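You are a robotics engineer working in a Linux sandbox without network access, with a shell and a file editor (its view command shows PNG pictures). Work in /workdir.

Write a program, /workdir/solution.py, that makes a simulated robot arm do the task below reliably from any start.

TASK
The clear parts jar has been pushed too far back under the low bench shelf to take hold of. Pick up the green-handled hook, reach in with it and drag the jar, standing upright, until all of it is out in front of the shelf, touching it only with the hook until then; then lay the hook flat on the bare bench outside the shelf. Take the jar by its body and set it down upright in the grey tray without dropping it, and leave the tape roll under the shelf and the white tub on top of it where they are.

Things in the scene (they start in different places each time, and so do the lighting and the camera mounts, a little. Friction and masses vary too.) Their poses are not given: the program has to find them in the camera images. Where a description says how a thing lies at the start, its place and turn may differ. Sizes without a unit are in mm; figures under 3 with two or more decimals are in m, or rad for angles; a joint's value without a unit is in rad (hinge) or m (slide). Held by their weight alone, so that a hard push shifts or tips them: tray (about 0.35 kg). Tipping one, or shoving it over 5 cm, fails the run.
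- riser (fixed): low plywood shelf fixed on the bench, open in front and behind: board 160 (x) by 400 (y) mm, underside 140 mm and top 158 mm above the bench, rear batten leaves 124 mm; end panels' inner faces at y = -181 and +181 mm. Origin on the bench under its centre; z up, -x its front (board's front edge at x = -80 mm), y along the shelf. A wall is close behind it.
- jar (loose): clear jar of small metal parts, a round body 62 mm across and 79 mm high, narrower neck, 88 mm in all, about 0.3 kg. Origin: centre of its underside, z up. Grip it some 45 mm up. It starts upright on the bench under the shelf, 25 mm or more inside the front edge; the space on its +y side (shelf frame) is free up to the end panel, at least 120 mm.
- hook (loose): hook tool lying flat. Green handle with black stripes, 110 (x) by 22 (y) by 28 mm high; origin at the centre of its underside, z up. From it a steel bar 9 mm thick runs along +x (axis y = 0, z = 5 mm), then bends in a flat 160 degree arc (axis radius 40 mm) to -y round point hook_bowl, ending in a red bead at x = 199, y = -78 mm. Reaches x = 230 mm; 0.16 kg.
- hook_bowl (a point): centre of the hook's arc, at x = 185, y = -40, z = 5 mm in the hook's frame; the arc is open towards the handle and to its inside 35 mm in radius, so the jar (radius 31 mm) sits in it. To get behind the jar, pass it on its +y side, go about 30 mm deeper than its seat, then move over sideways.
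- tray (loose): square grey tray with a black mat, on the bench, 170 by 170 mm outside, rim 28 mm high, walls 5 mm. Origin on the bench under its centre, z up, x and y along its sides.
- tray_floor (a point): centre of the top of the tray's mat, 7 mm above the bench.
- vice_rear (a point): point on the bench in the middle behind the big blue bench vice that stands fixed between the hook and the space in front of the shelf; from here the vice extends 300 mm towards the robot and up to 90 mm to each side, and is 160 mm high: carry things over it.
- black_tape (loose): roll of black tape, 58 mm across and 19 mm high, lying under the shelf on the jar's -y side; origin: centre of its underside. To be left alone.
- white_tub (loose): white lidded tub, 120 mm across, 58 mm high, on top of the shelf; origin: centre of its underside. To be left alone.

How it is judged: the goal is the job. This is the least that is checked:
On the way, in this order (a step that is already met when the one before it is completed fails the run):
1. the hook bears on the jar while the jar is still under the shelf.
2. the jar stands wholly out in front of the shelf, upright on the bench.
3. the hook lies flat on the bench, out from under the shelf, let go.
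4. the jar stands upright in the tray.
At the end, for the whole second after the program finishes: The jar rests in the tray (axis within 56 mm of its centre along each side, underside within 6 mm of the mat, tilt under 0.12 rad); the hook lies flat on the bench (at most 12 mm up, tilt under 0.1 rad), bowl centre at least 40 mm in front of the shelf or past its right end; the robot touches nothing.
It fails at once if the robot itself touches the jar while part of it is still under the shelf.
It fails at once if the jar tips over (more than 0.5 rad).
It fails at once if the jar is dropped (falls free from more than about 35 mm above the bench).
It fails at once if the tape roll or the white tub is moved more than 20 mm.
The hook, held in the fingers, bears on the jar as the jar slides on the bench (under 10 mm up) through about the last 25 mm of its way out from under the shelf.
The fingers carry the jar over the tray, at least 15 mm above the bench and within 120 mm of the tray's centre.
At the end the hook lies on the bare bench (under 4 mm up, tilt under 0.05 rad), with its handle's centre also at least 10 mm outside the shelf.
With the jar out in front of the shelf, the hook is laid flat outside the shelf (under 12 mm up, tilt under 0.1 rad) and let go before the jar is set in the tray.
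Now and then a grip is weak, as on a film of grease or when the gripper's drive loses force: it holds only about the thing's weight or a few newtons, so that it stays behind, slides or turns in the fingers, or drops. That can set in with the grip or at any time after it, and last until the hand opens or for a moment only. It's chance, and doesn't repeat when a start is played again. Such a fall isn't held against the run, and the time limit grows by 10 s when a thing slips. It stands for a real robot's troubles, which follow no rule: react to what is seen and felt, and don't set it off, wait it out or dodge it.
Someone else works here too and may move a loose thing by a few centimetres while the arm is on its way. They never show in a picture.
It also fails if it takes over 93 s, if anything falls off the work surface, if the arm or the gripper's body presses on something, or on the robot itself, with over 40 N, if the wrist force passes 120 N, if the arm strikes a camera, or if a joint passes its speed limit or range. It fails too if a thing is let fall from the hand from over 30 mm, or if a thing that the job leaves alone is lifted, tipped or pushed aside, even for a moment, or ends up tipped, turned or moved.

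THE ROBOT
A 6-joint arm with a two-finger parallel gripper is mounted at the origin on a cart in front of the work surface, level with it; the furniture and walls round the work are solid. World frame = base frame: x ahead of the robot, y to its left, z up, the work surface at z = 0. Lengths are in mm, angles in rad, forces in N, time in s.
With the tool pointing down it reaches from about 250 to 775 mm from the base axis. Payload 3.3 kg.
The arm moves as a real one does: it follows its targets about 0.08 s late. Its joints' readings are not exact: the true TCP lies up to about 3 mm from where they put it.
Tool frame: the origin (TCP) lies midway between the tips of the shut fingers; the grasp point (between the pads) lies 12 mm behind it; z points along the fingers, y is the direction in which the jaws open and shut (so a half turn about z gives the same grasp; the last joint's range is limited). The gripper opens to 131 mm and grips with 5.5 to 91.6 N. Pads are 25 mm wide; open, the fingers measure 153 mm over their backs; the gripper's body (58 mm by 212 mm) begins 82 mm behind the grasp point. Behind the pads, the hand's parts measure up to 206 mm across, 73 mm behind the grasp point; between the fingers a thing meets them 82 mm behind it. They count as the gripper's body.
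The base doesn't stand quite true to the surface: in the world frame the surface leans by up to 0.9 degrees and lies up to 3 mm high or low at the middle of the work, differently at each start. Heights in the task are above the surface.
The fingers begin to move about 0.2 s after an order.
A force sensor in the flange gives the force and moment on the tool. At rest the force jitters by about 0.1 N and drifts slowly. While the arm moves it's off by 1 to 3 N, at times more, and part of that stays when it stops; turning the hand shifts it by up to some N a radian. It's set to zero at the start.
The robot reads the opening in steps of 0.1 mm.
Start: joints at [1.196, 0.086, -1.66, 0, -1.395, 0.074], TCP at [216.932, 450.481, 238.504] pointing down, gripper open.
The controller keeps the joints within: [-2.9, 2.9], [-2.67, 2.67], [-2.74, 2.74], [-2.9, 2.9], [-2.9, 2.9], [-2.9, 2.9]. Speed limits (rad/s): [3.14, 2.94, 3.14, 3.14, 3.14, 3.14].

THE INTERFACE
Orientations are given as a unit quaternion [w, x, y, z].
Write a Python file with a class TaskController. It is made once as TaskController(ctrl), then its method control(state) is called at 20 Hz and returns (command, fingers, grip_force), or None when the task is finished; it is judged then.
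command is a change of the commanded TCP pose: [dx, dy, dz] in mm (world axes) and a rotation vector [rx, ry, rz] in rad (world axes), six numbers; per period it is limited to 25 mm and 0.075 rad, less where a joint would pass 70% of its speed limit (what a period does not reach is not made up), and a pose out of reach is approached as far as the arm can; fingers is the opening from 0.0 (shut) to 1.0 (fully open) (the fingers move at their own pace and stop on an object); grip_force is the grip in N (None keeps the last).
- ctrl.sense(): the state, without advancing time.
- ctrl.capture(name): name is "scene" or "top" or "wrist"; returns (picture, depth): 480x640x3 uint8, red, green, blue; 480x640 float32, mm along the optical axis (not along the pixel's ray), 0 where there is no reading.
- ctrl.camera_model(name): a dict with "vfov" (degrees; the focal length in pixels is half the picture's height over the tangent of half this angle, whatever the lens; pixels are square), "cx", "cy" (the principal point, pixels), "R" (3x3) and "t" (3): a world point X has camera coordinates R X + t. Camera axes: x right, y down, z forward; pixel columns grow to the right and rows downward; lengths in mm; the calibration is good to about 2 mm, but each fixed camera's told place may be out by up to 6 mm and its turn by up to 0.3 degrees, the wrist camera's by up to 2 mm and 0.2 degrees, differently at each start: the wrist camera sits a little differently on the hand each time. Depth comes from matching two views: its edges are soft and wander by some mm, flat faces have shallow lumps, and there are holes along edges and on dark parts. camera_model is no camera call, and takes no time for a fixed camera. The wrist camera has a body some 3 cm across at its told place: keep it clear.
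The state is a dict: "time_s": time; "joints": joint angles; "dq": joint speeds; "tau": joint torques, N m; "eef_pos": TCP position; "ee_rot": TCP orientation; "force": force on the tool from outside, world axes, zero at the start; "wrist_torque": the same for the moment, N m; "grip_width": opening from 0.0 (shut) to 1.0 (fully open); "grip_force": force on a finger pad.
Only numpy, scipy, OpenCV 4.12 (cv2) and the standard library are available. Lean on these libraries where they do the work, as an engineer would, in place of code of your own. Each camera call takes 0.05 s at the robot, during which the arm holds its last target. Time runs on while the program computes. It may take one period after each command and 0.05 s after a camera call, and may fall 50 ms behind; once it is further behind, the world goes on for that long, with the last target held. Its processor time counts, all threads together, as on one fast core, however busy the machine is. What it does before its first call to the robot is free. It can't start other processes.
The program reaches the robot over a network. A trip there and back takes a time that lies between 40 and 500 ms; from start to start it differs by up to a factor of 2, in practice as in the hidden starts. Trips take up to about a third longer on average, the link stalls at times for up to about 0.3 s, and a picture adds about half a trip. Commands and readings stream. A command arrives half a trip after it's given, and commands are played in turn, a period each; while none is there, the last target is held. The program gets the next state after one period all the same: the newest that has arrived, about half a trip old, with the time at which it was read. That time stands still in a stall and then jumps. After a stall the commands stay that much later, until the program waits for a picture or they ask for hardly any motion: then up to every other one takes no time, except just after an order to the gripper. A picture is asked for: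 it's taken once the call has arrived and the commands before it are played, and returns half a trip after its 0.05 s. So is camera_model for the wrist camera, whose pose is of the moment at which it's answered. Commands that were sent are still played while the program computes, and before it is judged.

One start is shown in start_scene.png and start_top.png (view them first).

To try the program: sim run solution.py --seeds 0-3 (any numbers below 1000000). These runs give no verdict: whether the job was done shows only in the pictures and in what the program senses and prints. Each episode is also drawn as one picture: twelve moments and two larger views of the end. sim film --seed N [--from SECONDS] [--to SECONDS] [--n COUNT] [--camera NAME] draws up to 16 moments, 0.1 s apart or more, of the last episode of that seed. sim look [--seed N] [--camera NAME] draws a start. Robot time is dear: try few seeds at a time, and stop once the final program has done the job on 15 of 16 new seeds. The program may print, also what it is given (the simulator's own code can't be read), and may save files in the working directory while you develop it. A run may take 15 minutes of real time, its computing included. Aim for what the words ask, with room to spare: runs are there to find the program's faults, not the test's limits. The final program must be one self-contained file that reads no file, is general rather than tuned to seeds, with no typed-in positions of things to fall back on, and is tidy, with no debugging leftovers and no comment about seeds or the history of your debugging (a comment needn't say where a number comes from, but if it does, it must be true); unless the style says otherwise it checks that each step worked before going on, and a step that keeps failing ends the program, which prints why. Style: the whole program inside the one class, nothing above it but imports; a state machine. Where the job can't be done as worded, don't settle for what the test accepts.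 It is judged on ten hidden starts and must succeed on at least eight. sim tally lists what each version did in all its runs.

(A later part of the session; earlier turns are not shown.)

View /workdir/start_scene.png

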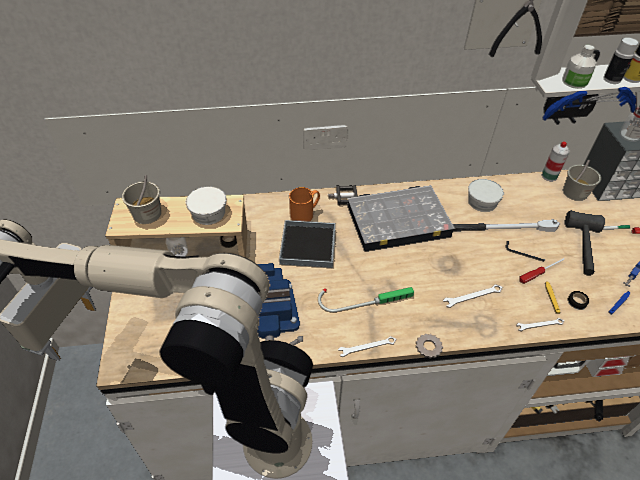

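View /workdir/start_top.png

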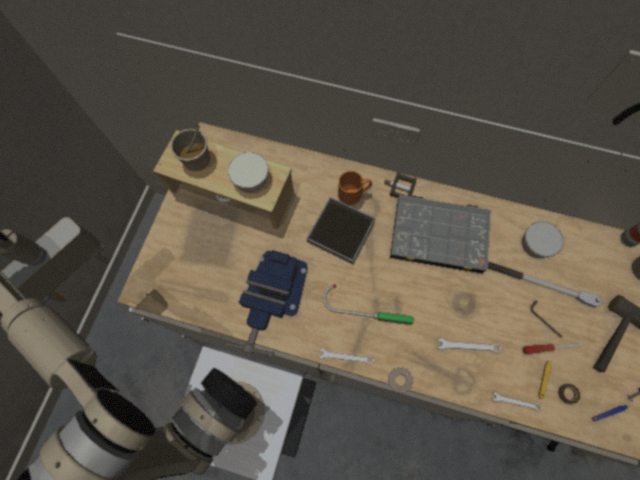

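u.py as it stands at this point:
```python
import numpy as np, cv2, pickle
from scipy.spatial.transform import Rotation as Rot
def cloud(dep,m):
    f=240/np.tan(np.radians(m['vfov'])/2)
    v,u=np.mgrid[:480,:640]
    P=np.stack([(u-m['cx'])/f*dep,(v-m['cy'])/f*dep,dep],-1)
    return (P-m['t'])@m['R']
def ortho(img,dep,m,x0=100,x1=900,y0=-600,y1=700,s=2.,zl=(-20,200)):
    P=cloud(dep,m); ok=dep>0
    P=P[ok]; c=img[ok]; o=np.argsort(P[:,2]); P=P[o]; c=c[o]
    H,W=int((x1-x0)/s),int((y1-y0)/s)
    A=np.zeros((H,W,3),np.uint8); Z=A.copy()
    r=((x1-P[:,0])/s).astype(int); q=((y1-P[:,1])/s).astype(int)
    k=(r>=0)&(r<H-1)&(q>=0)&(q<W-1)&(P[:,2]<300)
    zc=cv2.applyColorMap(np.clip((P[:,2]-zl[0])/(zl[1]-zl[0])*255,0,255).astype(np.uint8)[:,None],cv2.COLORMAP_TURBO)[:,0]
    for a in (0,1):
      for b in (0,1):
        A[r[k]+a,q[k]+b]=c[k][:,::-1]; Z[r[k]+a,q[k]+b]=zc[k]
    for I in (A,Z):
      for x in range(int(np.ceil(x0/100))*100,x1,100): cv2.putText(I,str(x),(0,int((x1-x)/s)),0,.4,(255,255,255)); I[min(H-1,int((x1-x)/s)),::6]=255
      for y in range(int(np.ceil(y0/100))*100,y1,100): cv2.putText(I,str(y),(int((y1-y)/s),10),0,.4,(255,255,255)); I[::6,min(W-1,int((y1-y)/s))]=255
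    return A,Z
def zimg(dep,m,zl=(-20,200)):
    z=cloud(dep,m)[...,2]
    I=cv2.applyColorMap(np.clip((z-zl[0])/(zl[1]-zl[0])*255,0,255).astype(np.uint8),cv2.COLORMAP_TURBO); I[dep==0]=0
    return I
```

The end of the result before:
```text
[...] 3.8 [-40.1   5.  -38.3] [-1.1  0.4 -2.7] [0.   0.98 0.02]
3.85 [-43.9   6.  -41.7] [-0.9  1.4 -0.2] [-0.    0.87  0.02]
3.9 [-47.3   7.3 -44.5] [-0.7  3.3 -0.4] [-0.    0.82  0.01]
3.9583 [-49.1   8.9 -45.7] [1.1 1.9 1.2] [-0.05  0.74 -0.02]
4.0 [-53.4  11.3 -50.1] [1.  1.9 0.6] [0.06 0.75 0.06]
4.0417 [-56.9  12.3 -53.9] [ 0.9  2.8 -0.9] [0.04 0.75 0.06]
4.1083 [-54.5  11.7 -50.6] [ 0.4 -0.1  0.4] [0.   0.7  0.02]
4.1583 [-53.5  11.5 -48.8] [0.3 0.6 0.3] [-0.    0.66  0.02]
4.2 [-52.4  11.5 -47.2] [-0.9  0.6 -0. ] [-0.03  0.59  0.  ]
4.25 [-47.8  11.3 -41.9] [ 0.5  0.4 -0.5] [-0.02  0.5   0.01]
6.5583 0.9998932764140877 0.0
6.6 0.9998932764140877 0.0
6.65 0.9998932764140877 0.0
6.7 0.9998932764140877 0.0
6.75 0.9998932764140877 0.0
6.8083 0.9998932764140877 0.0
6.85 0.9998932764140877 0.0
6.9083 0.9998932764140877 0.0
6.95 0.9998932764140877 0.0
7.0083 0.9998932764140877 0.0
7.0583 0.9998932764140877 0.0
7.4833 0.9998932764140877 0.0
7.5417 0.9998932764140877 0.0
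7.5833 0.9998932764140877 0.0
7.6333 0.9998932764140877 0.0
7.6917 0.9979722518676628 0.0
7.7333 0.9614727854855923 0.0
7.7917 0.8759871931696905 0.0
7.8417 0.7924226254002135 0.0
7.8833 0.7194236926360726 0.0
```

```bash
cd /workdir; cat > a.py <<'E'
from u import *
import glob
def plane(P):
    k=(abs(P[:,2])<25)&(P[:,0]>220)&(P[:,0]<850)&(abs(P[:,1])<600);P=P[k];A=np.c_[P[:,0]-450,P[:,1],np.ones(len(P))];k=np.ones(len(P),bool)
    for t in (10,6,4,3,2,2): c=np.linalg.lstsq(A[k],P[k,2],rcond=None)[0];r=P[:,2]-A@c;k=abs(r)<t
    return c,r[k].std(),P[k].mean(0)
rows=[]
for f in sorted(glob.glob('d/p1*')):
  log,p=pickle.load(open(f,'rb'))
  for n,im,d,m,st in p:
    c,s,mu=plane(cloud(d,m)[d>0][::7]); print(n,np.degrees(c[:2]).round(2),c[2].round(1),s.round(2),mu.round(1))
  print()
  rows.append(np.hstack(ortho(*p[0][1:4],x0=150,x1=950,y0=-300,y1=600,s=1.5)))
cv2.imwrite('m.png',np.vstack(rows))
E
python3 a.py
```

View /workdir/m.png

```text
top [ 0.37 -0.76] -0.2 1.14 [450.8 -58.5   0.6]
scene [ 0.77 -0.6 ] 2.2 1.11 [ 437.7 -131.9    3.4]
wrist [ 0.22 -0.42] -3.0 0.62 [547.8 263.3  -4.5]
top [ 0.37 -0.79] -0.2 1.12 [465.3 -80.6   1. ]
wrist [ 0.23 -0.26] -3.1 0.63 [485.3 241.   -4.1]
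scene [ 0.85 -0.61] 2.3 1.15 [ 481.6 -107.2    3.9]
wrist [ 0.16 -0.26] -2.2 0.78 [558.3 206.   -2.8]
wrist [ 0.3  -0.14] 0.5 0.77 [640.1 -68.4   1.7]
wrist [ 0.49 -0.2 ] 1.4 0.76 [ 445.3 -326.5    2.5]
scene [ 0.87 -0.64] 2.2 1.13 [403.9 -58.7   2.1]

top [-0.12 -0.23] 1.1 1.13 [444.4 -87.4   1.4]
scene [-0.29 -0.17] -7.0 1.12 [ 428.4 -142.8   -6.6]
wrist [-0.38 -0.2 ] -3.3 0.63 [536.2 269.6  -4.8]
top [-0.21 -0.23] 1.0 1.14 [ 457.7 -112.1    1.5]
wrist [-0.43 -0.1 ] -4.0 0.63 [475.2 244.1  -4.6]
scene [-0.39 -0.17] -6.9 1.16 [ 471.7 -132.9   -6.6]
wrist [-0.46 -0.07] -3.7 0.78 [515.5 207.8  -4.5]
wrist [-0.32  0.05] -2.0 0.78 [661.6 -96.4  -3.2]
wrist [-0.33 -0.12] -1.6 0.76 [ 441.8 -334.1   -0.9]
scene [-0.31 -0.15] -7.2 1.14 [395.7 -62.   -6.8]

top [-0.6  -0.21] 13.3 1.11 [436.3 -77.2  13.7]
scene [-0.49 -0.16] 6.6 1.15 [ 431.5 -145.7    7.1]
wrist [-0.86 -0.38] 1.4 0.63 [544.8 266.9  -1.7]
top [-0.56 -0.2 ] 13.4 1.14 [ 442.2 -105.3   13.8]
wrist [-0.91 -0.27] 0.7 0.62 [476.6 246.4  -0.9]
scene [-0.42 -0.25] 6.3 1.13 [ 472.9 -108.2    6.6]
wrist [-0.98 -0.28] 0.6 0.78 [526.9 227.5  -1.9]
wrist [-0.77 -0.16] 2.2 0.78 [ 644.6 -127.8   -0. ]
wrist [-0.85 -0.26] 2.5 0.76 [ 432.7 -342.     4.3]
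scene [-0.46 -0.21] 6.4 1.13 [391.1 -62.1   7. ]
```

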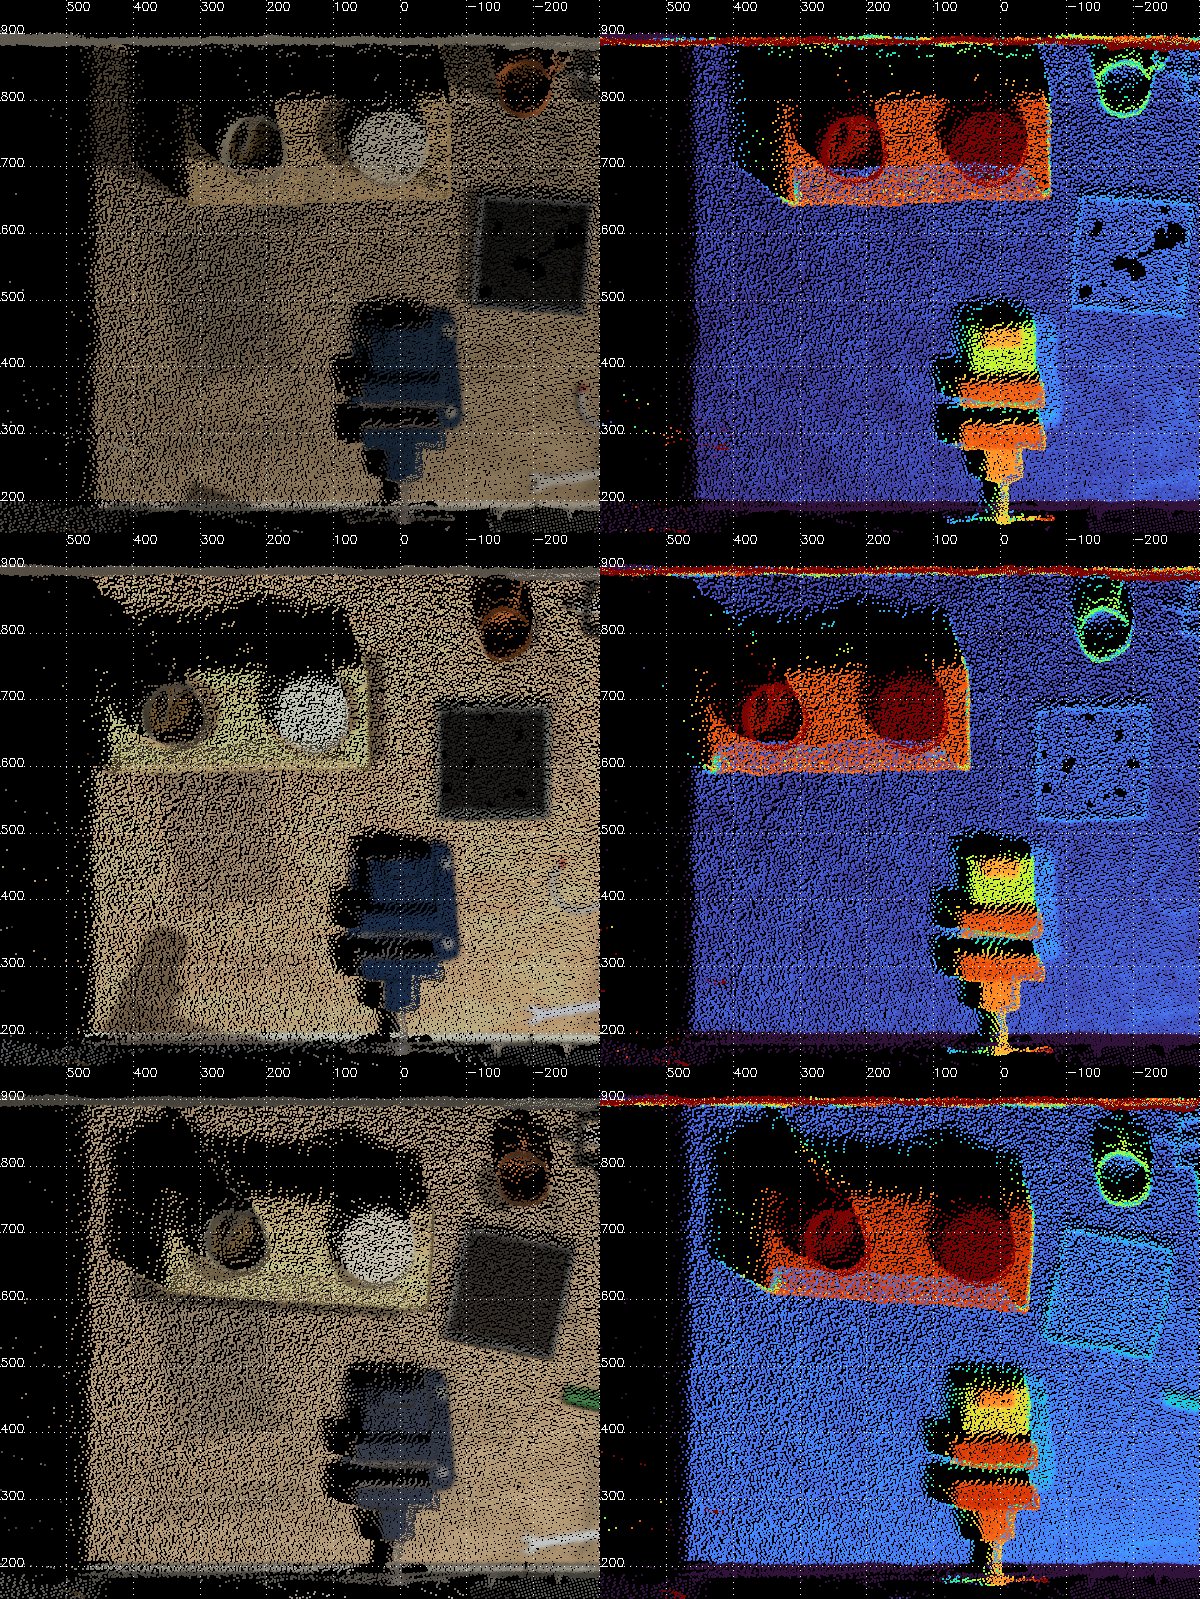

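```bash
cd /workdir; cat > solution.py <<'E'
import cv2
import numpy as np
from types import SimpleNamespace
from scipy import ndimage
from scipy.optimize import least_squares
from scipy.spatial.transform import Rotation


class TaskController:
    """Hooks the jar out from under the shelf and stands it in the tray.

    A state machine: each state is a generator that yields one arm command per period and
    returns the name of the next state.

    Lengths are in mm and angles in rad, in a frame that lies on the measured bench surface.
    A hand pose is (x, y, height, yaw, tilt) of the grasp point; the wrist camera sits on the
    yaw side of the hand, and a positive tilt points the fingers towards that side.

    The hook is fetched with the hand upright, laid down before the shelf and taken again with
    the hand tilted, so that the wrist camera sees under the shelf while the hook works there.
    """

    # Robot: per joint, its axis and the offset to the next joint (the last one: to the TCP).
    AXES = np.array([[0, 0, 1], [0, 1, 0], [0, -1, 0], [0, 0, 1], [0, -1, 0], [0, 0, 1]], float)
    LINKS = np.array([[0, 6.74, 279.0], [0, 0, 391.76], [0, 6.74, 472.2], [0, -50.44, 0],
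                      [0, 0, 348.3], [0, 0, 0]])
    JOINT_RANGE = np.array([2.9, 2.67, 2.74, 2.9, 2.9, 2.9]) - 0.02
    JOINT_SPEED, TURN_SPEED, PERIOD = 1.8, 1.35, 0.05
    GRASP_DEPTH, FULL_OPENING = 12.0, 131.0
    # Boxes round the hand's body and the wrist, about the grasp point: centre, half size.
    HAND_BOXES = (((0, 0, -135), (32, 106, 62)), ((0, 0, -300), (55, 55, 110)))

    # Things.
    SHELF_HALF, SHELF_TOP, PANEL_Y = np.array([80.0, 200.0]), 158.0, 181.0
    HANDLE_LENGTH, HANDLE_WIDTH, HANDLE_HEIGHT = 110.0, 22.0, 28.0
    BOWL, BEAD = np.array([185.0, -40.0]), np.array([199.0, -78.0])
    HOOK_REACH, HOOK_HALF_WIDTH = 230.0, 45.0
    JAR_RADIUS, JAR_HEIGHT, JAR_GRIP = 31.0, 88.0, 45.0
    TRAY_RIM, TRAY_FLOOR = 82.5, 7.0

    # Plan.
    HOOK_GRIP_X, HOOK_FORCE, JAR_FORCE = 34.0, 80.0, 50.0
    UPRIGHT_GRIP, TILTED_GRIP = 16.0, 21.0      # grasp point above the handle's underside
    HOOK_TILT, JAR_TILT = 0.82, 0.25
    HOOK_LIFT, JAR_LIFT = 7.0, 55.0             # working heights of their undersides
    TRAVEL_HEIGHT = 215.0
    JAR_OUT = 80.0                              # jar's axis before the shelf, once dragged out
    BUMP_FORCE = 22.0
    MAX_VISITS = 5

    def __init__(self, ctrl):
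        self.ctrl = ctrl
        self.states = {
            "survey": self._survey,
            "fetch_hook": self._fetch_hook,
            "carry_hook": self._carry_hook,
            "seek_hook": self._seek_hook,
            "grip_hook": self._grip_hook,
            "reach_in": self._reach_in,
            "drag_jar": self._drag_jar,
            "renew_hook_grip": self._renew_hook_grip,
            "lay_hook": self._lay_hook,
            "pick_jar": self._pick_jar,
            "carry_jar": self._carry_jar,
            "place_jar": self._place_jar,
            "put_jar_back": self._put_jar_back,
            "check_result": self._check_result,
        }
        self.visits = dict.fromkeys(self.states, 0)
        self.machine = self._run()
        self.now = None
        self.lean, self.level = np.eye(3), np.zeros(3)     # bench frame in the world
        self.target = self.pose = self.hand_eye = None
        self.opening, self.force = self.FULL_OPENING, self.HOOK_FORCE
        self.held_width = None
        self.shelf = self.vice = self.tray = self.hook = self.jar = None
        self.hook_offset = self.jar_hang = None
        self.swing = 0.0
        self.jar_is_out = False

    def control(self, state):
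        self.now = state
        command = next(self.machine, None)
        if command is None:
            return None
        return command, self.opening / self.FULL_OPENING, self.force

    def _run(self):
        state = "survey"
        try:
            while state != "done":
                self.visits[state] += 1
                if self.visits[state] > self.MAX_VISITS:
                    raise RuntimeError("this step keeps failing")
                self._say(state)
                state = yield from self.states[state]()
            self._say("done: the jar stands in the tray and the hook lies on the bench")
        except RuntimeError as why:
            self._say(f"giving up in {state}: {why}")

    def _say(self, text):
        print(f"{self.now['time_s']:5.1f} s  {text}")

    # ------------------------------------------------------------------ states

    def _survey(self):
        """Finds the shelf, the vice, the tray and the hook from above."""
        model = self.ctrl.camera_model("wrist")
        self.target = position, rotation = self._tool(self.now)
        self.hand_eye = dict(model, R=model["R"] @ rotation, t=model["R"] @ position + model["t"])
        self.pose = np.array([0, 0, 0, np.arctan2(rotation[1, 0], rotation[0, 0]), 0])
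        view = yield from self._look("top", settle=0)
        self.shelf = self._find_shelf(view)
        self.vice = self._find_vice(view)
        self.tray = self._find_mat(view)
        self.hook = self._find_hook(view)
        missing = [n for n in ("shelf", "vice", "tray", "hook") if getattr(self, n) is None]
        if missing:
            self._say("not seen: " + ", ".join(missing))
            return "survey"
        return "fetch_hook"

    def _fetch_hook(self):
        """Takes the hook from wherever it lies, with the hand upright."""
        yaw = self._upright_yaw()
        self.opening = 70.0
        grip = self._handle_grip(self.UPRIGHT_GRIP, yaw, 0.0)
        yield from self._travel(self._raised(grip, 90))
        grip = yield from self._close_in_on_hook(self.UPRIGHT_GRIP, 0.0, (90, 35))
        if grip is None:
            return "seek_hook"
        if (yield from self._take(grip, self.HANDLE_WIDTH, self.HOOK_FORCE)):
            hook_pitch = self.hook.pitch
            yield from self._move(self._raised(grip, 30), speed=120)
            view = yield from self._look()
            if self._hook_is_held(view, self.UPRIGHT_GRIP, hook_pitch):
                return "carry_hook"
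            yield from self._move(self._raised(grip, 1), speed=80)
        self._say("no firm hold of the hook")
        yield from self._release(70)
        yield from self._move(self._raised(self.pose, 90))
        return "fetch_hook"

    def _carry_hook(self):
        """Carries the hook over the vice and lays it down pointing at the shelf."""
        start, stage = self.pose.copy(), self._stage()
        flipped = np.cos(start[3] - self.hook.heading) < 0
        stage[3] += np.pi if flipped else 0.0
        high = max(self.TRAVEL_HEIGHT, start[2])
        up, over = self._at_height(start, high), self._at_height(stage, high)
        via = up + 0.35 * (over - up)
        via[0] = min(via[0], stage[0] + 20)
        yield from self._move(up, via, over, speed=330, holding=True)
        view = yield from self._look()
        if self._hook_is_held(view, self.UPRIGHT_GRIP, self.hook.pitch) or self._pads_closed_on():
            self._say(f"pitch {self.seen_pitch}")
            yield from self._move(over, speed=250)
            yield from self._move(self._raised(stage, 25), speed=280)
            yield from self._move(self._raised(stage, 1), speed=70, guarded=True)
            yield from self._release(70)
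            self.hook.heading, self.hook.pitch = self.shelf.yaw, 0.0
            self.hook.origin = np.r_[stage[:2] - self._turn(self.shelf.yaw, (self.HOOK_GRIP_X, 0)), 0]
            yield from self._move(self._raised(stage, 45))
            return "grip_hook"
        self._say("the hook has fallen")
        yield from self._release(70)
        return "seek_hook"

    def _seek_hook(self):
        """Looks for a hook that is not where it was expected."""
        yield from self._move(self._at_height(self.pose, max(self.pose[2], self.TRAVEL_HEIGHT)))
        for camera in ("wrist", "top", "scene"):
            hook = self._find_hook((yield from self._look(camera)), whole=True)
            if hook is not None:
                self.hook = hook
                return "fetch_hook"
        aside = self._stage()
        aside[1] = -aside[1] if self.pose[1] > self.vice.left else aside[1]
        yield from self._travel(self._at_height(aside, self.TRAVEL_HEIGHT))
        return "seek_hook"

    def _grip_hook(self):
        """Takes the hook, lying before the shelf, with the hand tilted."""
        grip = self._handle_grip(self.TILTED_GRIP, self.shelf.yaw, self.HOOK_TILT)
        yield from self._move(self._raised(grip, 50))
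        grip = yield from self._close_in_on_hook(self.TILTED_GRIP, self.HOOK_TILT, (50,))
        if grip is None:
            return "seek_hook"
        if (yield from self._take(grip, self.HANDLE_WIDTH, self.HOOK_FORCE)):
            yield from self._move(self._raised(grip, self.HOOK_LIFT), speed=60)
            return "reach_in"
        return "renew_hook_grip"

    def _renew_hook_grip(self):
        """Puts the hook down where it is, so as to take it afresh."""
        self._say("no firm hold of the hook")
        yield from self._move(self._at_height(self.pose, self.TILTED_GRIP + 1), speed=60, guarded=True)
        yield from self._release(60)
        self.hook.heading = self.pose[3]
        self.hook.origin = np.r_[self.pose[:2] - self._turn(self.pose[3], (self.HOOK_GRIP_X, 0)), 0]
        return "grip_hook"

    def _reach_in(self):
        """Passes the jar on its +y side and brings the bowl round behind it, looking as it goes."""
        for _ in range(8):
            view = yield from self._look()
            if not self._hook_is_held(view, self.TILTED_GRIP, 0.0):
                return "renew_hook_grip"
            seen = self._find_jar(view, self._search_centre(), 170 if self.jar is None else 90)
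            bowl = self._in_shelf(self._bowl())
            if seen is None:
                if self.jar is not None:
                    self.jar = None
                    continue
                nearer = (min(bowl[0] + 30, -self.SHELF_HALF[0] - self.HOOK_HALF_WIDTH - 10), 60)
                yield from self._move(self._hook_pose(nearer), speed=150, holding=True)
                continue
            self.jar = seen
            jar = self._in_shelf(seen)
            ahead, aside = bowl - jar
            self._say(f"jar {jar.round(1)} world {seen.round()} bowl rel {ahead:.1f} {aside:.1f}")
            if -6 < ahead < 60 and abs(aside) < 12:
                return "drag_jar"
            gap = self._panel(view) - jar[1] - self.JAR_RADIUS
            lane = jar[1] + self.JAR_RADIUS + min(gap / 2, self.HOOK_HALF_WIDTH + 35)
            mouth = -self.SHELF_HALF[0] - self.HOOK_HALF_WIDTH - 15
            self.swing = self._swing_clear_of_vice(jar)
            self._say(f"gap {gap:.1f} swing {self.swing:.2f}")
            behind = self._round_jar(jar, self.swing)
            in_lane = abs(bowl[1] - lane) < max(5, lane - jar[1] - 88)
            if ahead > 22 and aside > 0 or ahead > 30:
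                path = [self._hook_pose((behind[1][0], bowl[1]), self.swing / 2),
                        self._hook_pose(behind[1], self.swing), self._hook_pose(behind[0], self.swing)]
            elif not in_lane:
                back = min(bowl[0], mouth)
                path = [self._hook_pose((back, bowl[1])), self._hook_pose((back, lane))]
            else:
                path = [self._hook_pose((behind[1][0], lane))]
            if not (yield from self._move(*path, speed=130, holding=True, guarded=True)):
                return "renew_hook_grip"
        raise RuntimeError("cannot get the hook behind the jar")

    def _drag_jar(self):
        """Draws the jar out in one steady pull and checks that it came."""
        jar = self._in_shelf(self.jar)
        goal = self._drag_goal(jar)
        seat = self._hook_pose(jar, self.swing)
        out = self._hook_pose(goal - (4, 0), self.swing)
        yield from self._move(seat, speed=80, holding=True, guarded=True)
        yield from self._move(out, speed=75, holding=True, guarded=True)
        view = yield from self._look()
        held = self._hook_is_held(view, self.TILTED_GRIP, 0.0)
        self.jar = self._find_jar(view, self._bowl(), 200)
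        if self.jar is not None:
            clear = -self._in_shelf(self.jar)[0] - self.SHELF_HALF[0]
            self._say(f"clear {clear:.1f} rel {(self._bowl()-self.jar).round(1)}")
            self.jar_is_out = clear > self.JAR_OUT - 15
        if not held:
            return "renew_hook_grip"
        return "lay_hook" if self.jar_is_out else "reach_in"

    def _lay_hook(self):
        """Takes the bowl off the jar and lays the hook down beside it."""
        jar = self._in_shelf(self.jar)
        path = [self._hook_pose(p, self.swing) for p in self._round_jar(jar, self.swing)]
        if not (yield from self._move(*path, speed=110, holding=True, guarded=True)):
            return "renew_hook_grip"
        yield from self._move(self._at_height(self.pose, self.TILTED_GRIP + 0.5), speed=50, guarded=True)
        yield from self._release(60)
        yield from self._move(self._raised(self.pose, 55))
        view = yield from self._look()
        hook = self._find_hook(view, heading=self.pose[3])
        if hook is None:
            return "seek_hook"
        self.hook = hook
        self._say(f"laid {hook}")
        self.jar = self._find_jar(view, self.jar, 90)
        return "pick_jar"

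    def _pick_jar(self):
        self.opening = 110.0
        grip = np.r_[self.jar, self.JAR_GRIP, self.shelf.yaw, self.JAR_TILT]
        yield from self._move(self._at_height(self.pose, 130), self._at_height(grip, 130))
        yield from self._look()
        yield from self._move(grip, speed=120, guarded=True)
        yield from self._look()
        yield from self._take(grip, 62, self.JAR_FORCE)
        yield from self._move(self._raised(grip, self.JAR_LIFT), speed=120)
        yield from self._look()
        return "carry_jar"

    def _carry_jar(self):
        yield from self._move(*self._jar_route(), speed=200, holding=True, guarded=True)
        yield from self._look()
        return "place_jar"

    def _place_jar(self):
        yield from self._move(self._at_height(self.pose, self.JAR_GRIP + self.TRAY_FLOOR + 1), speed=60, guarded=True)
        yield from self._release(110)
        yield from self._move(self._at_height(self.pose, 140))
        yield from self._look()
        return "done"

    def _put_jar_back(self):
        yield

    def _check_result(self):
        yield

    # ------------------------------------------------------------------ plans

    @staticmethod
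    def _turn(angle, xy):
        c, s = np.cos(angle), np.sin(angle)
        return np.asarray(xy, float) @ np.array([[c, s], [-s, c]])

    @staticmethod
    def _wrap(angle, period=2 * np.pi):
        return (angle + period / 2) % period - period / 2

    @staticmethod
    def _raised(pose, by):
        return pose + np.array([0, 0, by, 0, 0])

    @staticmethod
    def _at_height(pose, height):
        return np.r_[pose[:2], height, pose[3:]]

    def _in_shelf(self, xy):
        return self._turn(-self.shelf.yaw, xy - self.shelf.centre)

    def _from_shelf(self, xy):
        return self.shelf.centre + self._turn(self.shelf.yaw, xy)

    def _stage(self):
        """The upright hand's pose that lays the hook on the free bench before the shelf."""
        x = -self.SHELF_HALF[0] - 40 - (self.HOOK_REACH - self.HOOK_GRIP_X)
        y = self.vice.left + 230 - self._from_shelf((x, 0))[1]
        return np.r_[self._from_shelf((x, y)), self.UPRIGHT_GRIP, self.shelf.yaw, 0]

    def _upright_yaw(self):
        """The yaw for taking the handle: camera towards the bowl if the last joint allows it."""
        bearing = np.arctan2(self.hook.origin[1], self.hook.origin[0])
        twist = self._wrap(self.hook.heading - bearing)
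        return bearing + (twist if abs(twist) < 2.55 else self._wrap(twist + np.pi))

    def _handle_grip(self, height, near_yaw, tilt):
        hook = self.hook
        xy = hook.origin[:2] + self._turn(hook.heading, (self.HOOK_GRIP_X * np.cos(hook.pitch), 0))
        underside = hook.origin[2] + self.HOOK_GRIP_X * np.sin(hook.pitch)
        yaw = near_yaw + self._wrap(hook.heading - near_yaw, np.pi)
        return np.r_[xy, height + (underside if underside > 4 else 0), yaw, tilt]

    def _bowl(self):
        """Where the bowl's centre is, with the hook in the tilted hand."""
        return self.pose[:2] + self._turn(self.pose[3], self.hook_offset + self.BOWL)

    def _hook_pose(self, bowl, swing=0.0):
        """The tilted hand's pose that puts the bowl's centre at a point of the shelf's frame."""
        yaw = self.shelf.yaw + swing
        xy = self._from_shelf(bowl) - self._turn(yaw, self.hook_offset + self.BOWL)
        return np.r_[xy, self.TILTED_GRIP + self.HOOK_LIFT, yaw, self.HOOK_TILT]

    def _search_centre(self):
        return self.shelf.centre if self.jar is None else self.jar

    def _round_jar(self, jar, swing):
        """Bowl positions that lead the bead from behind the jar round to its +y side."""
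        bead = self._turn(swing, self.BEAD - self.BOWL)
        rest = [jar + np.array(p) - bead for p in ((49, -5), (42, 32), (5, 62))]
        return [np.array([rest[0][0] - 3, jar[1] + 1])] + rest

    def _drag_goal(self, jar):
        """Where to drag the jar to, in the shelf's frame: out, and away from the vice if close."""
        goal = np.array([-self.SHELF_HALF[0] - self.JAR_OUT, jar[1]])
        short = self.vice.left + 130 - self._from_shelf(goal)[1]
        return goal + (0, np.clip(short, 0, 0.3 * abs(jar[0] - goal[0])))

    def _swing_clear_of_vice(self, jar):
        """How far to turn the hook about the jar so that the hand passes the vice."""
        ends = jar, (jar + self._drag_goal(jar)) / 2, self._drag_goal(jar)
        for swing in np.arange(0, -0.4, -0.05):
            if min(self._vice_clearance(self._hook_pose(p, swing)) for p in ends) > 25:
                break
        return swing

    def _vice_clearance(self, pose):
        points = (self.vice.points - pose[:3]) @ self._hand_rotation(pose)
        return min(np.linalg.norm(np.maximum(abs(points - centre) - half, 0), axis=1).min()
                   for centre, half in self.HAND_BOXES)

    def _jar_route(self):
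        """Low along the shelf's front, behind the vice, to the tray; over the vice if that is tight."""
        tall = self.vice.points[self.vice.points[:, 2] > self.JAR_LIFT - 20]
        gap = -self.SHELF_HALF[0] - self._in_shelf(tall[:, :2])[:, 0].max()
        x = -self.SHELF_HALF[0] - min(gap / 2, self.JAR_OUT)
        here, tray = self._in_shelf(self.pose[:2]), self._in_shelf(self.tray.centre)
        vice = self._in_shelf(tall[:, :2])[:, 1].max()
        corner = max(-self.SHELF_HALF[1] - 60, tray[1])
        stops = [(x, y) for y in (max(here[1] - 30, min(here[1], vice + 110)), corner) if here[1] > corner] + [tray]
        height = self.JAR_GRIP + self.JAR_LIFT
        route = [np.r_[self._from_shelf(p), height, self.shelf.yaw, self.JAR_TILT] for p in stops]
        self._say(f"gap {gap:.0f} clearance {[round(self._vice_clearance(route[0]+a*(route[1]-route[0]))) for a in np.linspace(0,1,6)]}")
        return route

    # ------------------------------------------------------------------ actions

    def _close_in_on_hook(self, height, tilt, hovers):
        """Comes down over the handle in steps, following it; returns the grip pose, or None."""
        for hover in hovers:
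            for _ in range(3):
                hook = self._find_hook((yield from self._look()), heading=self.hook.heading)
                if hook is None:
                    return None
                self.hook = hook
                grip = self._handle_grip(height, self.pose[3], tilt)
                self._say(f"hook {hook} off {(self._raised(grip, hover)-self.pose).round(2)}")
                if np.linalg.norm((grip - self.pose)[:2]) < 12 and abs(grip[3] - self.pose[3]) < 0.12:
                    break
                yield from self._move(self._raised(grip, hover))
            else:
                return None
            if hover != hovers[-1]:
                yield from self._move(self._raised(grip, hovers[-1]), guarded=True)
        return grip

    def _take(self, grip, width, force):
        """Moves to the grip pose and shuts the fingers; True if they hold something that wide."""
        if not (yield from self._move(grip, speed=110, guarded=True)):
            return False
        yield from self._hold(2)
        self.force = force
        self.opening = min(self.opening, width + 14)
        yield from self._hold(3)
        while self.opening > width - 8:
            self.opening -= 3.0
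            yield from self._hold(1)
        self.opening = 0.0
        self.held_width = width
        yield from self._wait_for(lambda: self.now["grip_force"] > 0.8 * force, 1.2)
        return self._pads_hold()

    def _release(self, opening):
        self.opening, self.held_width = opening, None
        if not (yield from self._wait_for(lambda: self._width() > opening - 12, 2.5)):
            raise RuntimeError("the fingers do not open")

    def _width(self):
        return self.now["grip_width"] * self.FULL_OPENING

    def _pads_closed_on(self):
        return abs(self._width() - self.held_width) < 5

    def _pads_hold(self):
        return self._pads_closed_on() and self.now["grip_force"] > 0.3 * self.force

    def _hook_is_held(self, view, height, pitch):
        """True if the handle sits in the fingers as it was taken; notes exactly how it sits."""
        heading = self.pose[3] + np.pi * (np.cos(self.hook.heading - self.pose[3]) < 0)
        hook = self._find_hook(view, heading=heading)
        self.seen_pitch = None
        if hook is None or not self._pads_hold():
            return False
        self.seen_pitch = hook.pitch
        self.hook_offset = self._turn(-heading, hook.origin[:2] - self.pose[:2])
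        sunk = self.pose[2] - height - hook.origin[2] - self.HOOK_GRIP_X * np.sin(hook.pitch)
        self._say(f"held off {self.hook_offset.round(1)} sunk {sunk:.1f} pitch {hook.pitch:.3f} dh {self._wrap(hook.heading-heading):.3f}")
        return (abs(self.hook_offset[0] + self.HOOK_GRIP_X) < 10 and abs(sunk) < 6
                and abs(hook.pitch - pitch) < 0.1)

    # ------------------------------------------------------------------ motion

    def _hold(self, periods):
        for _ in range(periods):
            yield np.zeros(6)

    def _wait_for(self, condition, seconds):
        until = self.now["time_s"] + seconds
        while not condition():
            if self.now["time_s"] > until:
                return False
            yield np.zeros(6)
        return True

    def _travel(self, goal):
        """Moves the empty hand to a pose, by way of travel height if it is far."""
        if np.linalg.norm((goal - self.pose)[:2]) < 80:
            return (yield from self._move(goal))
        high = max(self.TRAVEL_HEIGHT, goal[2])
        up = self._at_height(self.pose, max(high, self.pose[2]))
        return (yield from self._move(up, self._at_height(goal, high), goal, speed=400))

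    def _move(self, *waypoints, speed=250.0, guarded=False, holding=False):
        """Moves smoothly through the waypoints. Stops short and returns False on a bump (if
        guarded) or when the grip gives way (if holding)."""
        rest = self.now["force"]
        path = self._timed_path(waypoints, speed)
        for i, pose in enumerate(path):
            if guarded and np.linalg.norm(self.now["force"] - rest) > self.BUMP_FORCE:
                self._say("bumped into something")
                for back in path[max(i - 8, 0):i][::-1]:
                    yield self._step_to(back)
                return False
            if holding and not self._pads_hold():
                self._say("the grip gave way")
                for share in (0.8, 0.6, 0.4, 0.2):
                    yield self._step_to(self.pose + share * (pose - path[max(i - 1, 0)]))
                return False
            yield self._step_to(pose)
        return True

    def _step_to(self, pose):
        position, rotation = self._in_world(pose)
        turn = Rotation.from_matrix(rotation @ self.target[1].T).as_rotvec()
        command = np.r_[position - self.target[0], turn]
        self.target, self.pose = (position, rotation), pose.copy()
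        return command

    def _timed_path(self, waypoints, speed):
        """One pose per period along the waypoints, slow enough for every joint, corners rounded."""
        poses, times = [self.pose], [0.0]
        joints = self._solve_joints(self.pose, self.now["joints"], 3)
        for goal in waypoints:
            start = poses[-1]
            length, turn = np.linalg.norm((goal - start)[:3]), np.linalg.norm((goal - start)[3:])
            steps = int(max(length / 25, turn / 0.12)) + 1
            for pose in np.linspace(start, goal, steps + 1)[1:]:
                before, joints = joints, self._solve_joints(pose, joints, 2)
                if (abs(joints) > self.JOINT_RANGE).any():
                    raise RuntimeError(f"the pose {pose.round(2)} is out of reach")
                poses.append(pose)
                times.append(times[-1] + max(length / steps / speed, turn / steps / self.TURN_SPEED,
                                             abs(joints - before).max() / self.JOINT_SPEED, 1e-3))
        ramp = np.hanning(int(np.clip(speed / 35, 4, 10)) + 2)[1:-1]
        ticks = np.arange(2 - len(ramp), times[-1] / self.PERIOD + len(ramp)) * self.PERIOD
        return np.stack([np.convolve(np.interp(ticks, times, column), ramp / ramp.sum(), "valid")
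                         for column in np.transpose(poses)], axis=1)

    def _solve_joints(self, pose, joints, iterations):
        """Newton steps from nearby joint angles to those of the pose."""
        position, rotation = self._in_world(pose)
        for _ in range(iterations):
            frame, point, axes, points = np.eye(3), np.zeros(3), [], []
            for axis, link, angle in zip(self.AXES, self.LINKS, joints):
                axes.append(frame @ axis)
                points.append(point)
                frame = frame @ cv2.Rodrigues(axis * angle)[0]
                point = point + frame @ link
            jacobian = np.c_[np.cross(axes, point - np.array(points)), axes].T
            turn = cv2.Rodrigues(rotation @ (frame * (-1, -1, 1)).T)[0].ravel()
            joints = joints + np.linalg.solve(jacobian, np.r_[position - point, turn])
        return joints

    @staticmethod
    def _hand_rotation(pose):
        cy, sy, ct, st = np.cos(pose[3]), np.sin(pose[3]), np.cos(pose[4]), np.sin(pose[4])
        return np.array([[cy * ct, sy, cy * st], [sy * ct, -cy, sy * st], [st, 0, -ct]])

    def _in_world(self, pose):
        """The TCP's position and rotation in the world for a hand pose."""
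        rotation = self.lean @ self._hand_rotation(pose)
        return self.lean @ pose[:3] + self.level + self.GRASP_DEPTH * rotation[:, 2], rotation

    @staticmethod
    def _tool(state):
        return state["eef_pos"], Rotation.from_quat(state["ee_rot"], scalar_first=True).as_matrix()

    # ------------------------------------------------------------------ perception

    def _look(self, camera="wrist", settle=4):
        """Takes a picture with the arm at rest and returns it with its points in the bench frame."""
        for _ in range(3):
            yield from self._hold(settle)
            picture, depth = self.ctrl.capture(camera)
            self.now = self.ctrl.sense()
            if abs(self.now["dq"]).max() < 0.03:
                break
        position, rotation = self._tool(self.now)
        if camera == "wrist":
            model = self.hand_eye
            to_camera = model["R"] @ rotation.T
            eye = position - to_camera.T @ model["t"]
        else:
            model = self.ctrl.camera_model(camera)
            to_camera = model["R"]
            eye = -to_camera.T @ model["t"]
        return self._make_view(camera, picture, depth, model, to_camera, eye)

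    def _make_view(self, camera, picture, depth, model, to_camera, eye):
        focal = depth.shape[0] / 2 / np.tan(np.radians(model["vfov"]) / 2)
        lens = np.array([[focal, 0, model["cx"]], [0, focal, model["cy"]], [0, 0, 1]])
        rows, columns = np.indices(depth.shape, np.float32)
        pixels = cv2.merge([columns * depth, rows * depth, depth])
        to_world = to_camera.T @ np.linalg.inv(lens)
        block = np.ones((3, 3), np.uint8)
        step = cv2.dilate(depth, block) - cv2.erode(np.where(depth > 0, depth, 1e4), block)
        valid = (depth > 0) & (step < 0.035 * depth)
        lean, level = self._fit_bench(pixels[::6, ::6][valid[::6, ::6]] @ to_world.T + eye)
        if camera == "wrist" or self.shelf is None:
            self.lean, self.level = lean, level * (camera == "wrist")
            position, rotation = self.target
            self.pose[:3] = (position - self.GRASP_DEPTH * rotation[:, 2] - self.level) @ self.lean
        eye = (eye - level) @ lean
        points = cv2.transform(pixels, np.c_[lean.T @ to_world, eye])
        return SimpleNamespace(picture=picture, points=points, valid=valid, eye=eye,
                               project=lens @ to_camera @ lean, near=camera == "wrist")

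    def _fit_bench(self, points):
        """The bench frame (rotation, origin) that fits the points of the surface."""
        points = points[(abs(points[:, 2]) < 25) & (np.linalg.norm(points[:, :2], axis=1) < 900)]
        if len(points) < 500:
            return self.lean, self.level
        design = np.c_[points[:, :2], np.ones(len(points))]
        error = (points - self.level) @ self.lean[:, 2]
        error -= np.percentile(error, 35)
        for band in (6, 4, 3, 2, 2):
            on_bench = abs(error) < band
            plane = np.linalg.lstsq(design[on_bench], points[on_bench, 2], rcond=None)[0]
            error = points[:, 2] - design @ plane
        if np.hypot(*plane[:2]) > 0.03:
            return self.lean, self.level
        return Rotation.from_rotvec([plane[1], -plane[0], 0]).as_matrix(), np.array([0, 0, plane[2]])

    @staticmethod
    def _blobs(mask, least):
        """The pixel masks of the connected regions of at least that many pixels."""
        count, labels, stats, _ = cv2.connectedComponentsWithStats(mask.astype(np.uint8))
        return [labels == i for i in range(1, count) if stats[i, cv2.CC_STAT_AREA] >= least]

    @staticmethod
    def _rectangle(xy):
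        """Centre, (long, short) size and the long side's direction of the tightest rectangle."""
        centre, size, angle = cv2.minAreaRect(xy.astype(np.float32))
        return np.array(centre), (max(size), min(size)), np.radians(angle + 90 * (size[1] > size[0]))

    def _find_shelf(self, view):
        board = view.valid & (abs(view.points[..., 2] - self.SHELF_TOP) < 9)
        board = cv2.morphologyEx(board.astype(np.uint8), cv2.MORPH_OPEN, np.ones((2, 2), np.uint8))
        for blob in self._blobs(board, 600):
            xy = view.points[blob][:, :2]
            centre, (length, width), angle = self._rectangle(xy)
            if abs(length - 2 * self.SHELF_HALF[1]) < 35 and 90 < width < 200:
                yaw = self._wrap(angle + np.pi / 2, np.pi)
                local = self._turn(-yaw, xy - centre)
                strips = np.round(local[:, 1] / 20)
                ys = np.arange(-8, 9)
                fronts = ndimage.minimum(local[:, 0], strips + 20, ys + 20)
                slope, front = np.polyfit(ys * 20, fronts, 1)
                centre = centre + self._turn(yaw, (front - 2, 0))
                yaw -= slope
                return SimpleNamespace(centre=centre + self._turn(yaw, (self.SHELF_HALF[0], 0)), yaw=yaw)
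        return None

    def _find_vice(self, view):
        """The vice as columns of points, from the blue thing's outline and all that is inside it."""
        red, _, blue = np.moveaxis(view.picture.astype(np.float32), -1, 0)
        x, y, height = np.moveaxis(view.points, -1, 0)
        raised = view.valid & (height > 12) & (height < 175) & (np.hypot(x, y) < 700) & (x > 0)
        painted = cv2.morphologyEx((raised & (blue > 1.15 * red + 3)).astype(np.uint8),
                                   cv2.MORPH_CLOSE, np.ones((9, 9), np.uint8))
        blobs = self._blobs(painted, 800)
        if not blobs:
            return None
        tops = view.points[max(blobs, key=np.sum) & raised]
        columns = np.concatenate([tops * (1, 1, share) for share in np.linspace(0.2, 1, 7)])
        points = np.unique(np.round(columns / 8), axis=0) * 8
        return SimpleNamespace(points=points, left=np.percentile(tops[:, 1], 99.5))

    def _find_mat(self, view):
        """The tray, roughly, from its black mat."""
        bright = cv2.blur(view.picture.max(axis=2), (3, 3))
        bench = view.valid & (abs(view.points[..., 2]) < 4)
        best, best_error = None, 45.0
        for share in (0.3, 0.4, 0.5):
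            dark = (bright < share * np.median(bright[bench])).astype(np.uint8)
            dark[view.valid & (abs(view.points[..., 2] - 15) > 25)] = 0
            dark = cv2.morphologyEx(dark, cv2.MORPH_OPEN, np.ones((7, 7), np.uint8))
            for blob in self._blobs(dark, 900):
                rows, columns = np.nonzero(blob)
                rays = np.c_[columns, rows, np.ones(len(rows))] @ np.linalg.inv(view.project).T
                xy = view.eye[:2] + rays[:, :2] * (15 - view.eye[2]) / rays[:, 2:]
                centre, size, angle = self._rectangle(xy)
                error = abs(np.array(size) - 155).sum()
                if error < best_error and np.linalg.norm(centre) < 850:
                    best, best_error = SimpleNamespace(centre=centre, yaw=angle), error
        return best

    def _find_hook(self, view, heading=None, whole=False):
        """The hook's origin, heading and pitch from its green handle; a heading that is roughly
        known tells the handle's ends apart, otherwise the steel bar does."""
        red, green, blue = cv2.split(view.picture.astype(np.float32))
        paint = (green > 1.35 * red + 4) & (green > 1.15 * blue + 4) & view.valid
        joined = cv2.dilate(paint.astype(np.uint8), np.ones((7, 7) if view.near else (3, 3), np.uint8))
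        for blob in sorted(self._blobs(joined, 500 if view.near else 100), key=np.sum, reverse=True):
            points = view.points[blob & paint].astype(float)
            centre, (length, width), angle = self._rectangle(points[:, :2])
            least = 95 if whole or heading is None else 50
            if not (least < length < 135 and width < 45 and np.linalg.norm(centre) < 850):
                continue
            if heading is None:
                height = np.percentile(points[:, 2], 80)
                angle = max((angle, angle + np.pi), key=lambda a: self._bar_score(view, centre, height, a))
            else:
                angle = heading + self._wrap(angle - heading, np.pi)
            return self._fit_handle(points, centre, angle, view.near)
        return None

    def _fit_handle(self, points, centre, angle, near):
        """Fits the handle's top face, strip by strip; its front end fixes the origin."""
        along, across = self._turn(-angle, points[:, :2] - centre).T
        if not near:
            lift = np.percentile(points[:, 2], 80) - self.HANDLE_HEIGHT
            return SimpleNamespace(origin=np.r_[centre, lift if lift > 10 else 0], heading=angle, pitch=0.0)
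        strips = []
        for x in np.arange(along.min() + 10, along.max() - 8, 5):
            strip = abs(along - x) < 3
            if strip.sum() > 12:
                top = np.percentile(points[strip, 2], 75)
                edges = np.percentile(across[strip & (points[:, 2] > top - 4)], (3, 97))
                strips.append((x, edges.mean(), top))
        if len(strips) < 5:
            return None
        x, middle, top = np.transpose(strips)
        side, rise = np.polyfit(x, middle, 1), np.polyfit(x, top, 1)
        pitch = np.arctan(rise[0])
        front = np.percentile(along[points[:, 2] > np.polyval(rise, along) - 5], 99.5)
        x = front - self.HANDLE_LENGTH / 2 * np.cos(pitch)
        height = np.polyval(rise, x) - self.HANDLE_HEIGHT * np.cos(pitch)
        x += self.HANDLE_HEIGHT * np.sin(pitch)
        origin = np.r_[centre + self._turn(angle, (x, np.polyval(side, x))), height]
        return SimpleNamespace(origin=origin, heading=angle + np.arctan(side[0]), pitch=pitch)

    def _bar_score(self, view, centre, top, heading):
        """How much greyer than its surroundings the picture is where the bar would lie."""
        grey = view.picture[..., 2] / (view.picture[..., 0] + 5.0)

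        def sample(angle, side):
            line = np.c_[np.linspace(65, self.BOWL[0], 25), np.full(25, side)]
            points = np.c_[centre + self._turn(angle, line), np.full(25, top - 20)]
            u, v, w = view.project @ (points - view.eye).T
            return ndimage.map_coordinates(grey, [v / w, u / w], order=1, mode="nearest")

        return max(np.median(sample(a, 0) - np.maximum(sample(a, 14), sample(a, -14)))
                   for a in heading + np.linspace(-0.12, 0.12, 13))

    def _off_hand(self, points):
        """Leaves out the points that belong to the fingers or the hand's body."""
        x, y, z = ((points - self.pose[:3]) @ self._hand_rotation(self.pose)).T
        fingers = (abs(x) < 22) & (abs(y) > self._width() / 2 - 3) & (abs(y) < 110) & (z < 18)
        return points[~(fingers | ((z < -65) & (abs(x) < 45) & (abs(y) < 115)))]

    def _find_jar(self, view, near, reach):
        """The jar's axis, from the wall of its body seen from the side, within reach of a point."""
        height = view.points[..., 2]
        points = self._off_hand(view.points[view.valid & (height > 23) & (height < 72)])
        cell, span = 2.0, reach + self.JAR_RADIUS + 4
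        edges = np.arange(-span, span + cell, cell)
        seen = np.histogram2d(*(points[:, :2] - near).T, bins=(edges, edges))[0] >= 2
        x, y = np.mgrid[-22:23, -22:23] * cell
        radius = np.hypot(x, y)
        kernel = 1.0 * (abs(radius - self.JAR_RADIUS) < 2.2) - 0.7 * (abs(radius - self.JAR_RADIUS - 9) < 3)
        votes = cv2.filter2D(seen.astype(np.float32), -1, kernel, borderType=cv2.BORDER_CONSTANT)
        centre = near + edges[list(np.unravel_index(votes.argmax(), votes.shape))] + cell / 2
        wall = points[abs(np.linalg.norm(points[:, :2] - centre, axis=1) - self.JAR_RADIUS) < 5, :2]
        if len(wall) < 100:
            return None
        wall = wall[::len(wall) // 600 + 1].astype(float)
        fit = least_squares(lambda c: np.linalg.norm(wall - c, axis=1) - self.JAR_RADIUS, centre, loss="soft_l1")
        rim = wall[abs(fit.fun) < 2] - fit.x
        sectors = len(np.unique(np.round(np.arctan2(rim[:, 1], rim[:, 0]) / 0.1)))
        self._say(f"jarfit votes {votes.max():.0f} sectors {sectors} rms {fit.fun.std():.2f}")
        return fit.x if sectors >= 16 else None

    def _panel(self, view):
        """The y of the +y end panel's inner face in the shelf's frame, as the wrist camera sees it."""
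        height = view.points[..., 2]
        x, y = self._in_shelf(view.points[view.valid & (height > 23) & (height < 120)][:, :2]).T
        face = (abs(x) < self.SHELF_HALF[0] + 10) & (abs(y - self.PANEL_Y) < 25)
        return np.percentile(y[face], 10) if face.sum() > 60 else self.PANEL_Y
E
cat > off.py <<'E'
from u import *
import glob,time,importlib,solution
T=solution.TaskController
def mk(st):
    c=T(None); c.now=st; c.target=c._tool(st); R=c.target[1]
    c.pose=np.array([0,0,0,np.arctan2(R[0,1],-R[1,1]),np.arctan2(R[2,0],-R[2,2])]); return c
def view(c,n,im,d,m,st):
    c.now=st;c.target=c._tool(st);R=c.target[1];c.pose[3:]=np.arctan2(R[0,1],-R[1,1]),np.arctan2(R[2,0],-R[2,2])
    return c._make_view(n,im,d,m,m['R'],-m['R'].T@m['t'])
if __name__=='__main__':
  np.set_printoptions(precision=2,suppress=True)
  for f in sorted(glob.glob('d/p1*')):
    log,p=pickle.load(open(f,'rb')); c=mk(p[0][4])
    t=time.time();v=view(c,*p[0]);c.shelf=c._find_shelf(v);c.vice=c._find_vice(v)
    print(c.shelf,c.vice.left,len(c.vice.points),c._find_mat(v),c._find_hook(v),time.time()-t)
    for x in p[1:]:
      t=time.time();v=view(c,*x)
      if x[0]=='wrist':
        P,R=c._tool(x[4]);m=x[3]
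        j=c._find_jar(v,c.shelf.centre,170);print('  ',j,None if j is None else c._in_shelf(j),c._panel(v),c._find_hook(v),time.time()-t, m['R']@P+m['t'])
      else: print('  ',x[0],c._find_hook(v))
  c=mk(p[2][4]);c.lean=np.eye(3)
  for x,y,yaw in [(330,290,0),(300,220,0),(300,200,-.35),(300,400,0),(280,400,-.1),(300,300,-.4),(560,400,0),(600,200,-.35)]:
    print(x,y,yaw,c._solve_joints(np.array([x,y,28,yaw,.82]),p[2][4]['joints'],10))
E
python3 off.py
```

```text
None 65.007645 4333 namespace(centre=array([ 571.56, -199.38]), yaw=np.float64(3.07485183930159)) namespace(origin=array([ 450.23, -471.29,    0.  ]), heading=np.float64(2.3318880852393007), pitch=0.0) 0.04995560646057129
   scene namespace(origin=array([ 453.23, -471.67,    0.  ]), heading=np.float64(2.3414056237639986), pitch=0.0)
Traceback (most recent call last):
  File "/workdir/off.py", line 20, in <module>
    j=c._find_jar(v,c.shelf.centre,170);print('  ',j,None if j is None else c._in_shelf(j),c._panel(v),c._find_hook(v),time.time()-t, m['R']@P+m['t'])
                    ^^^^^^^^^^^^^^
AttributeError: 'NoneType' object has no attribute 'centre'
```

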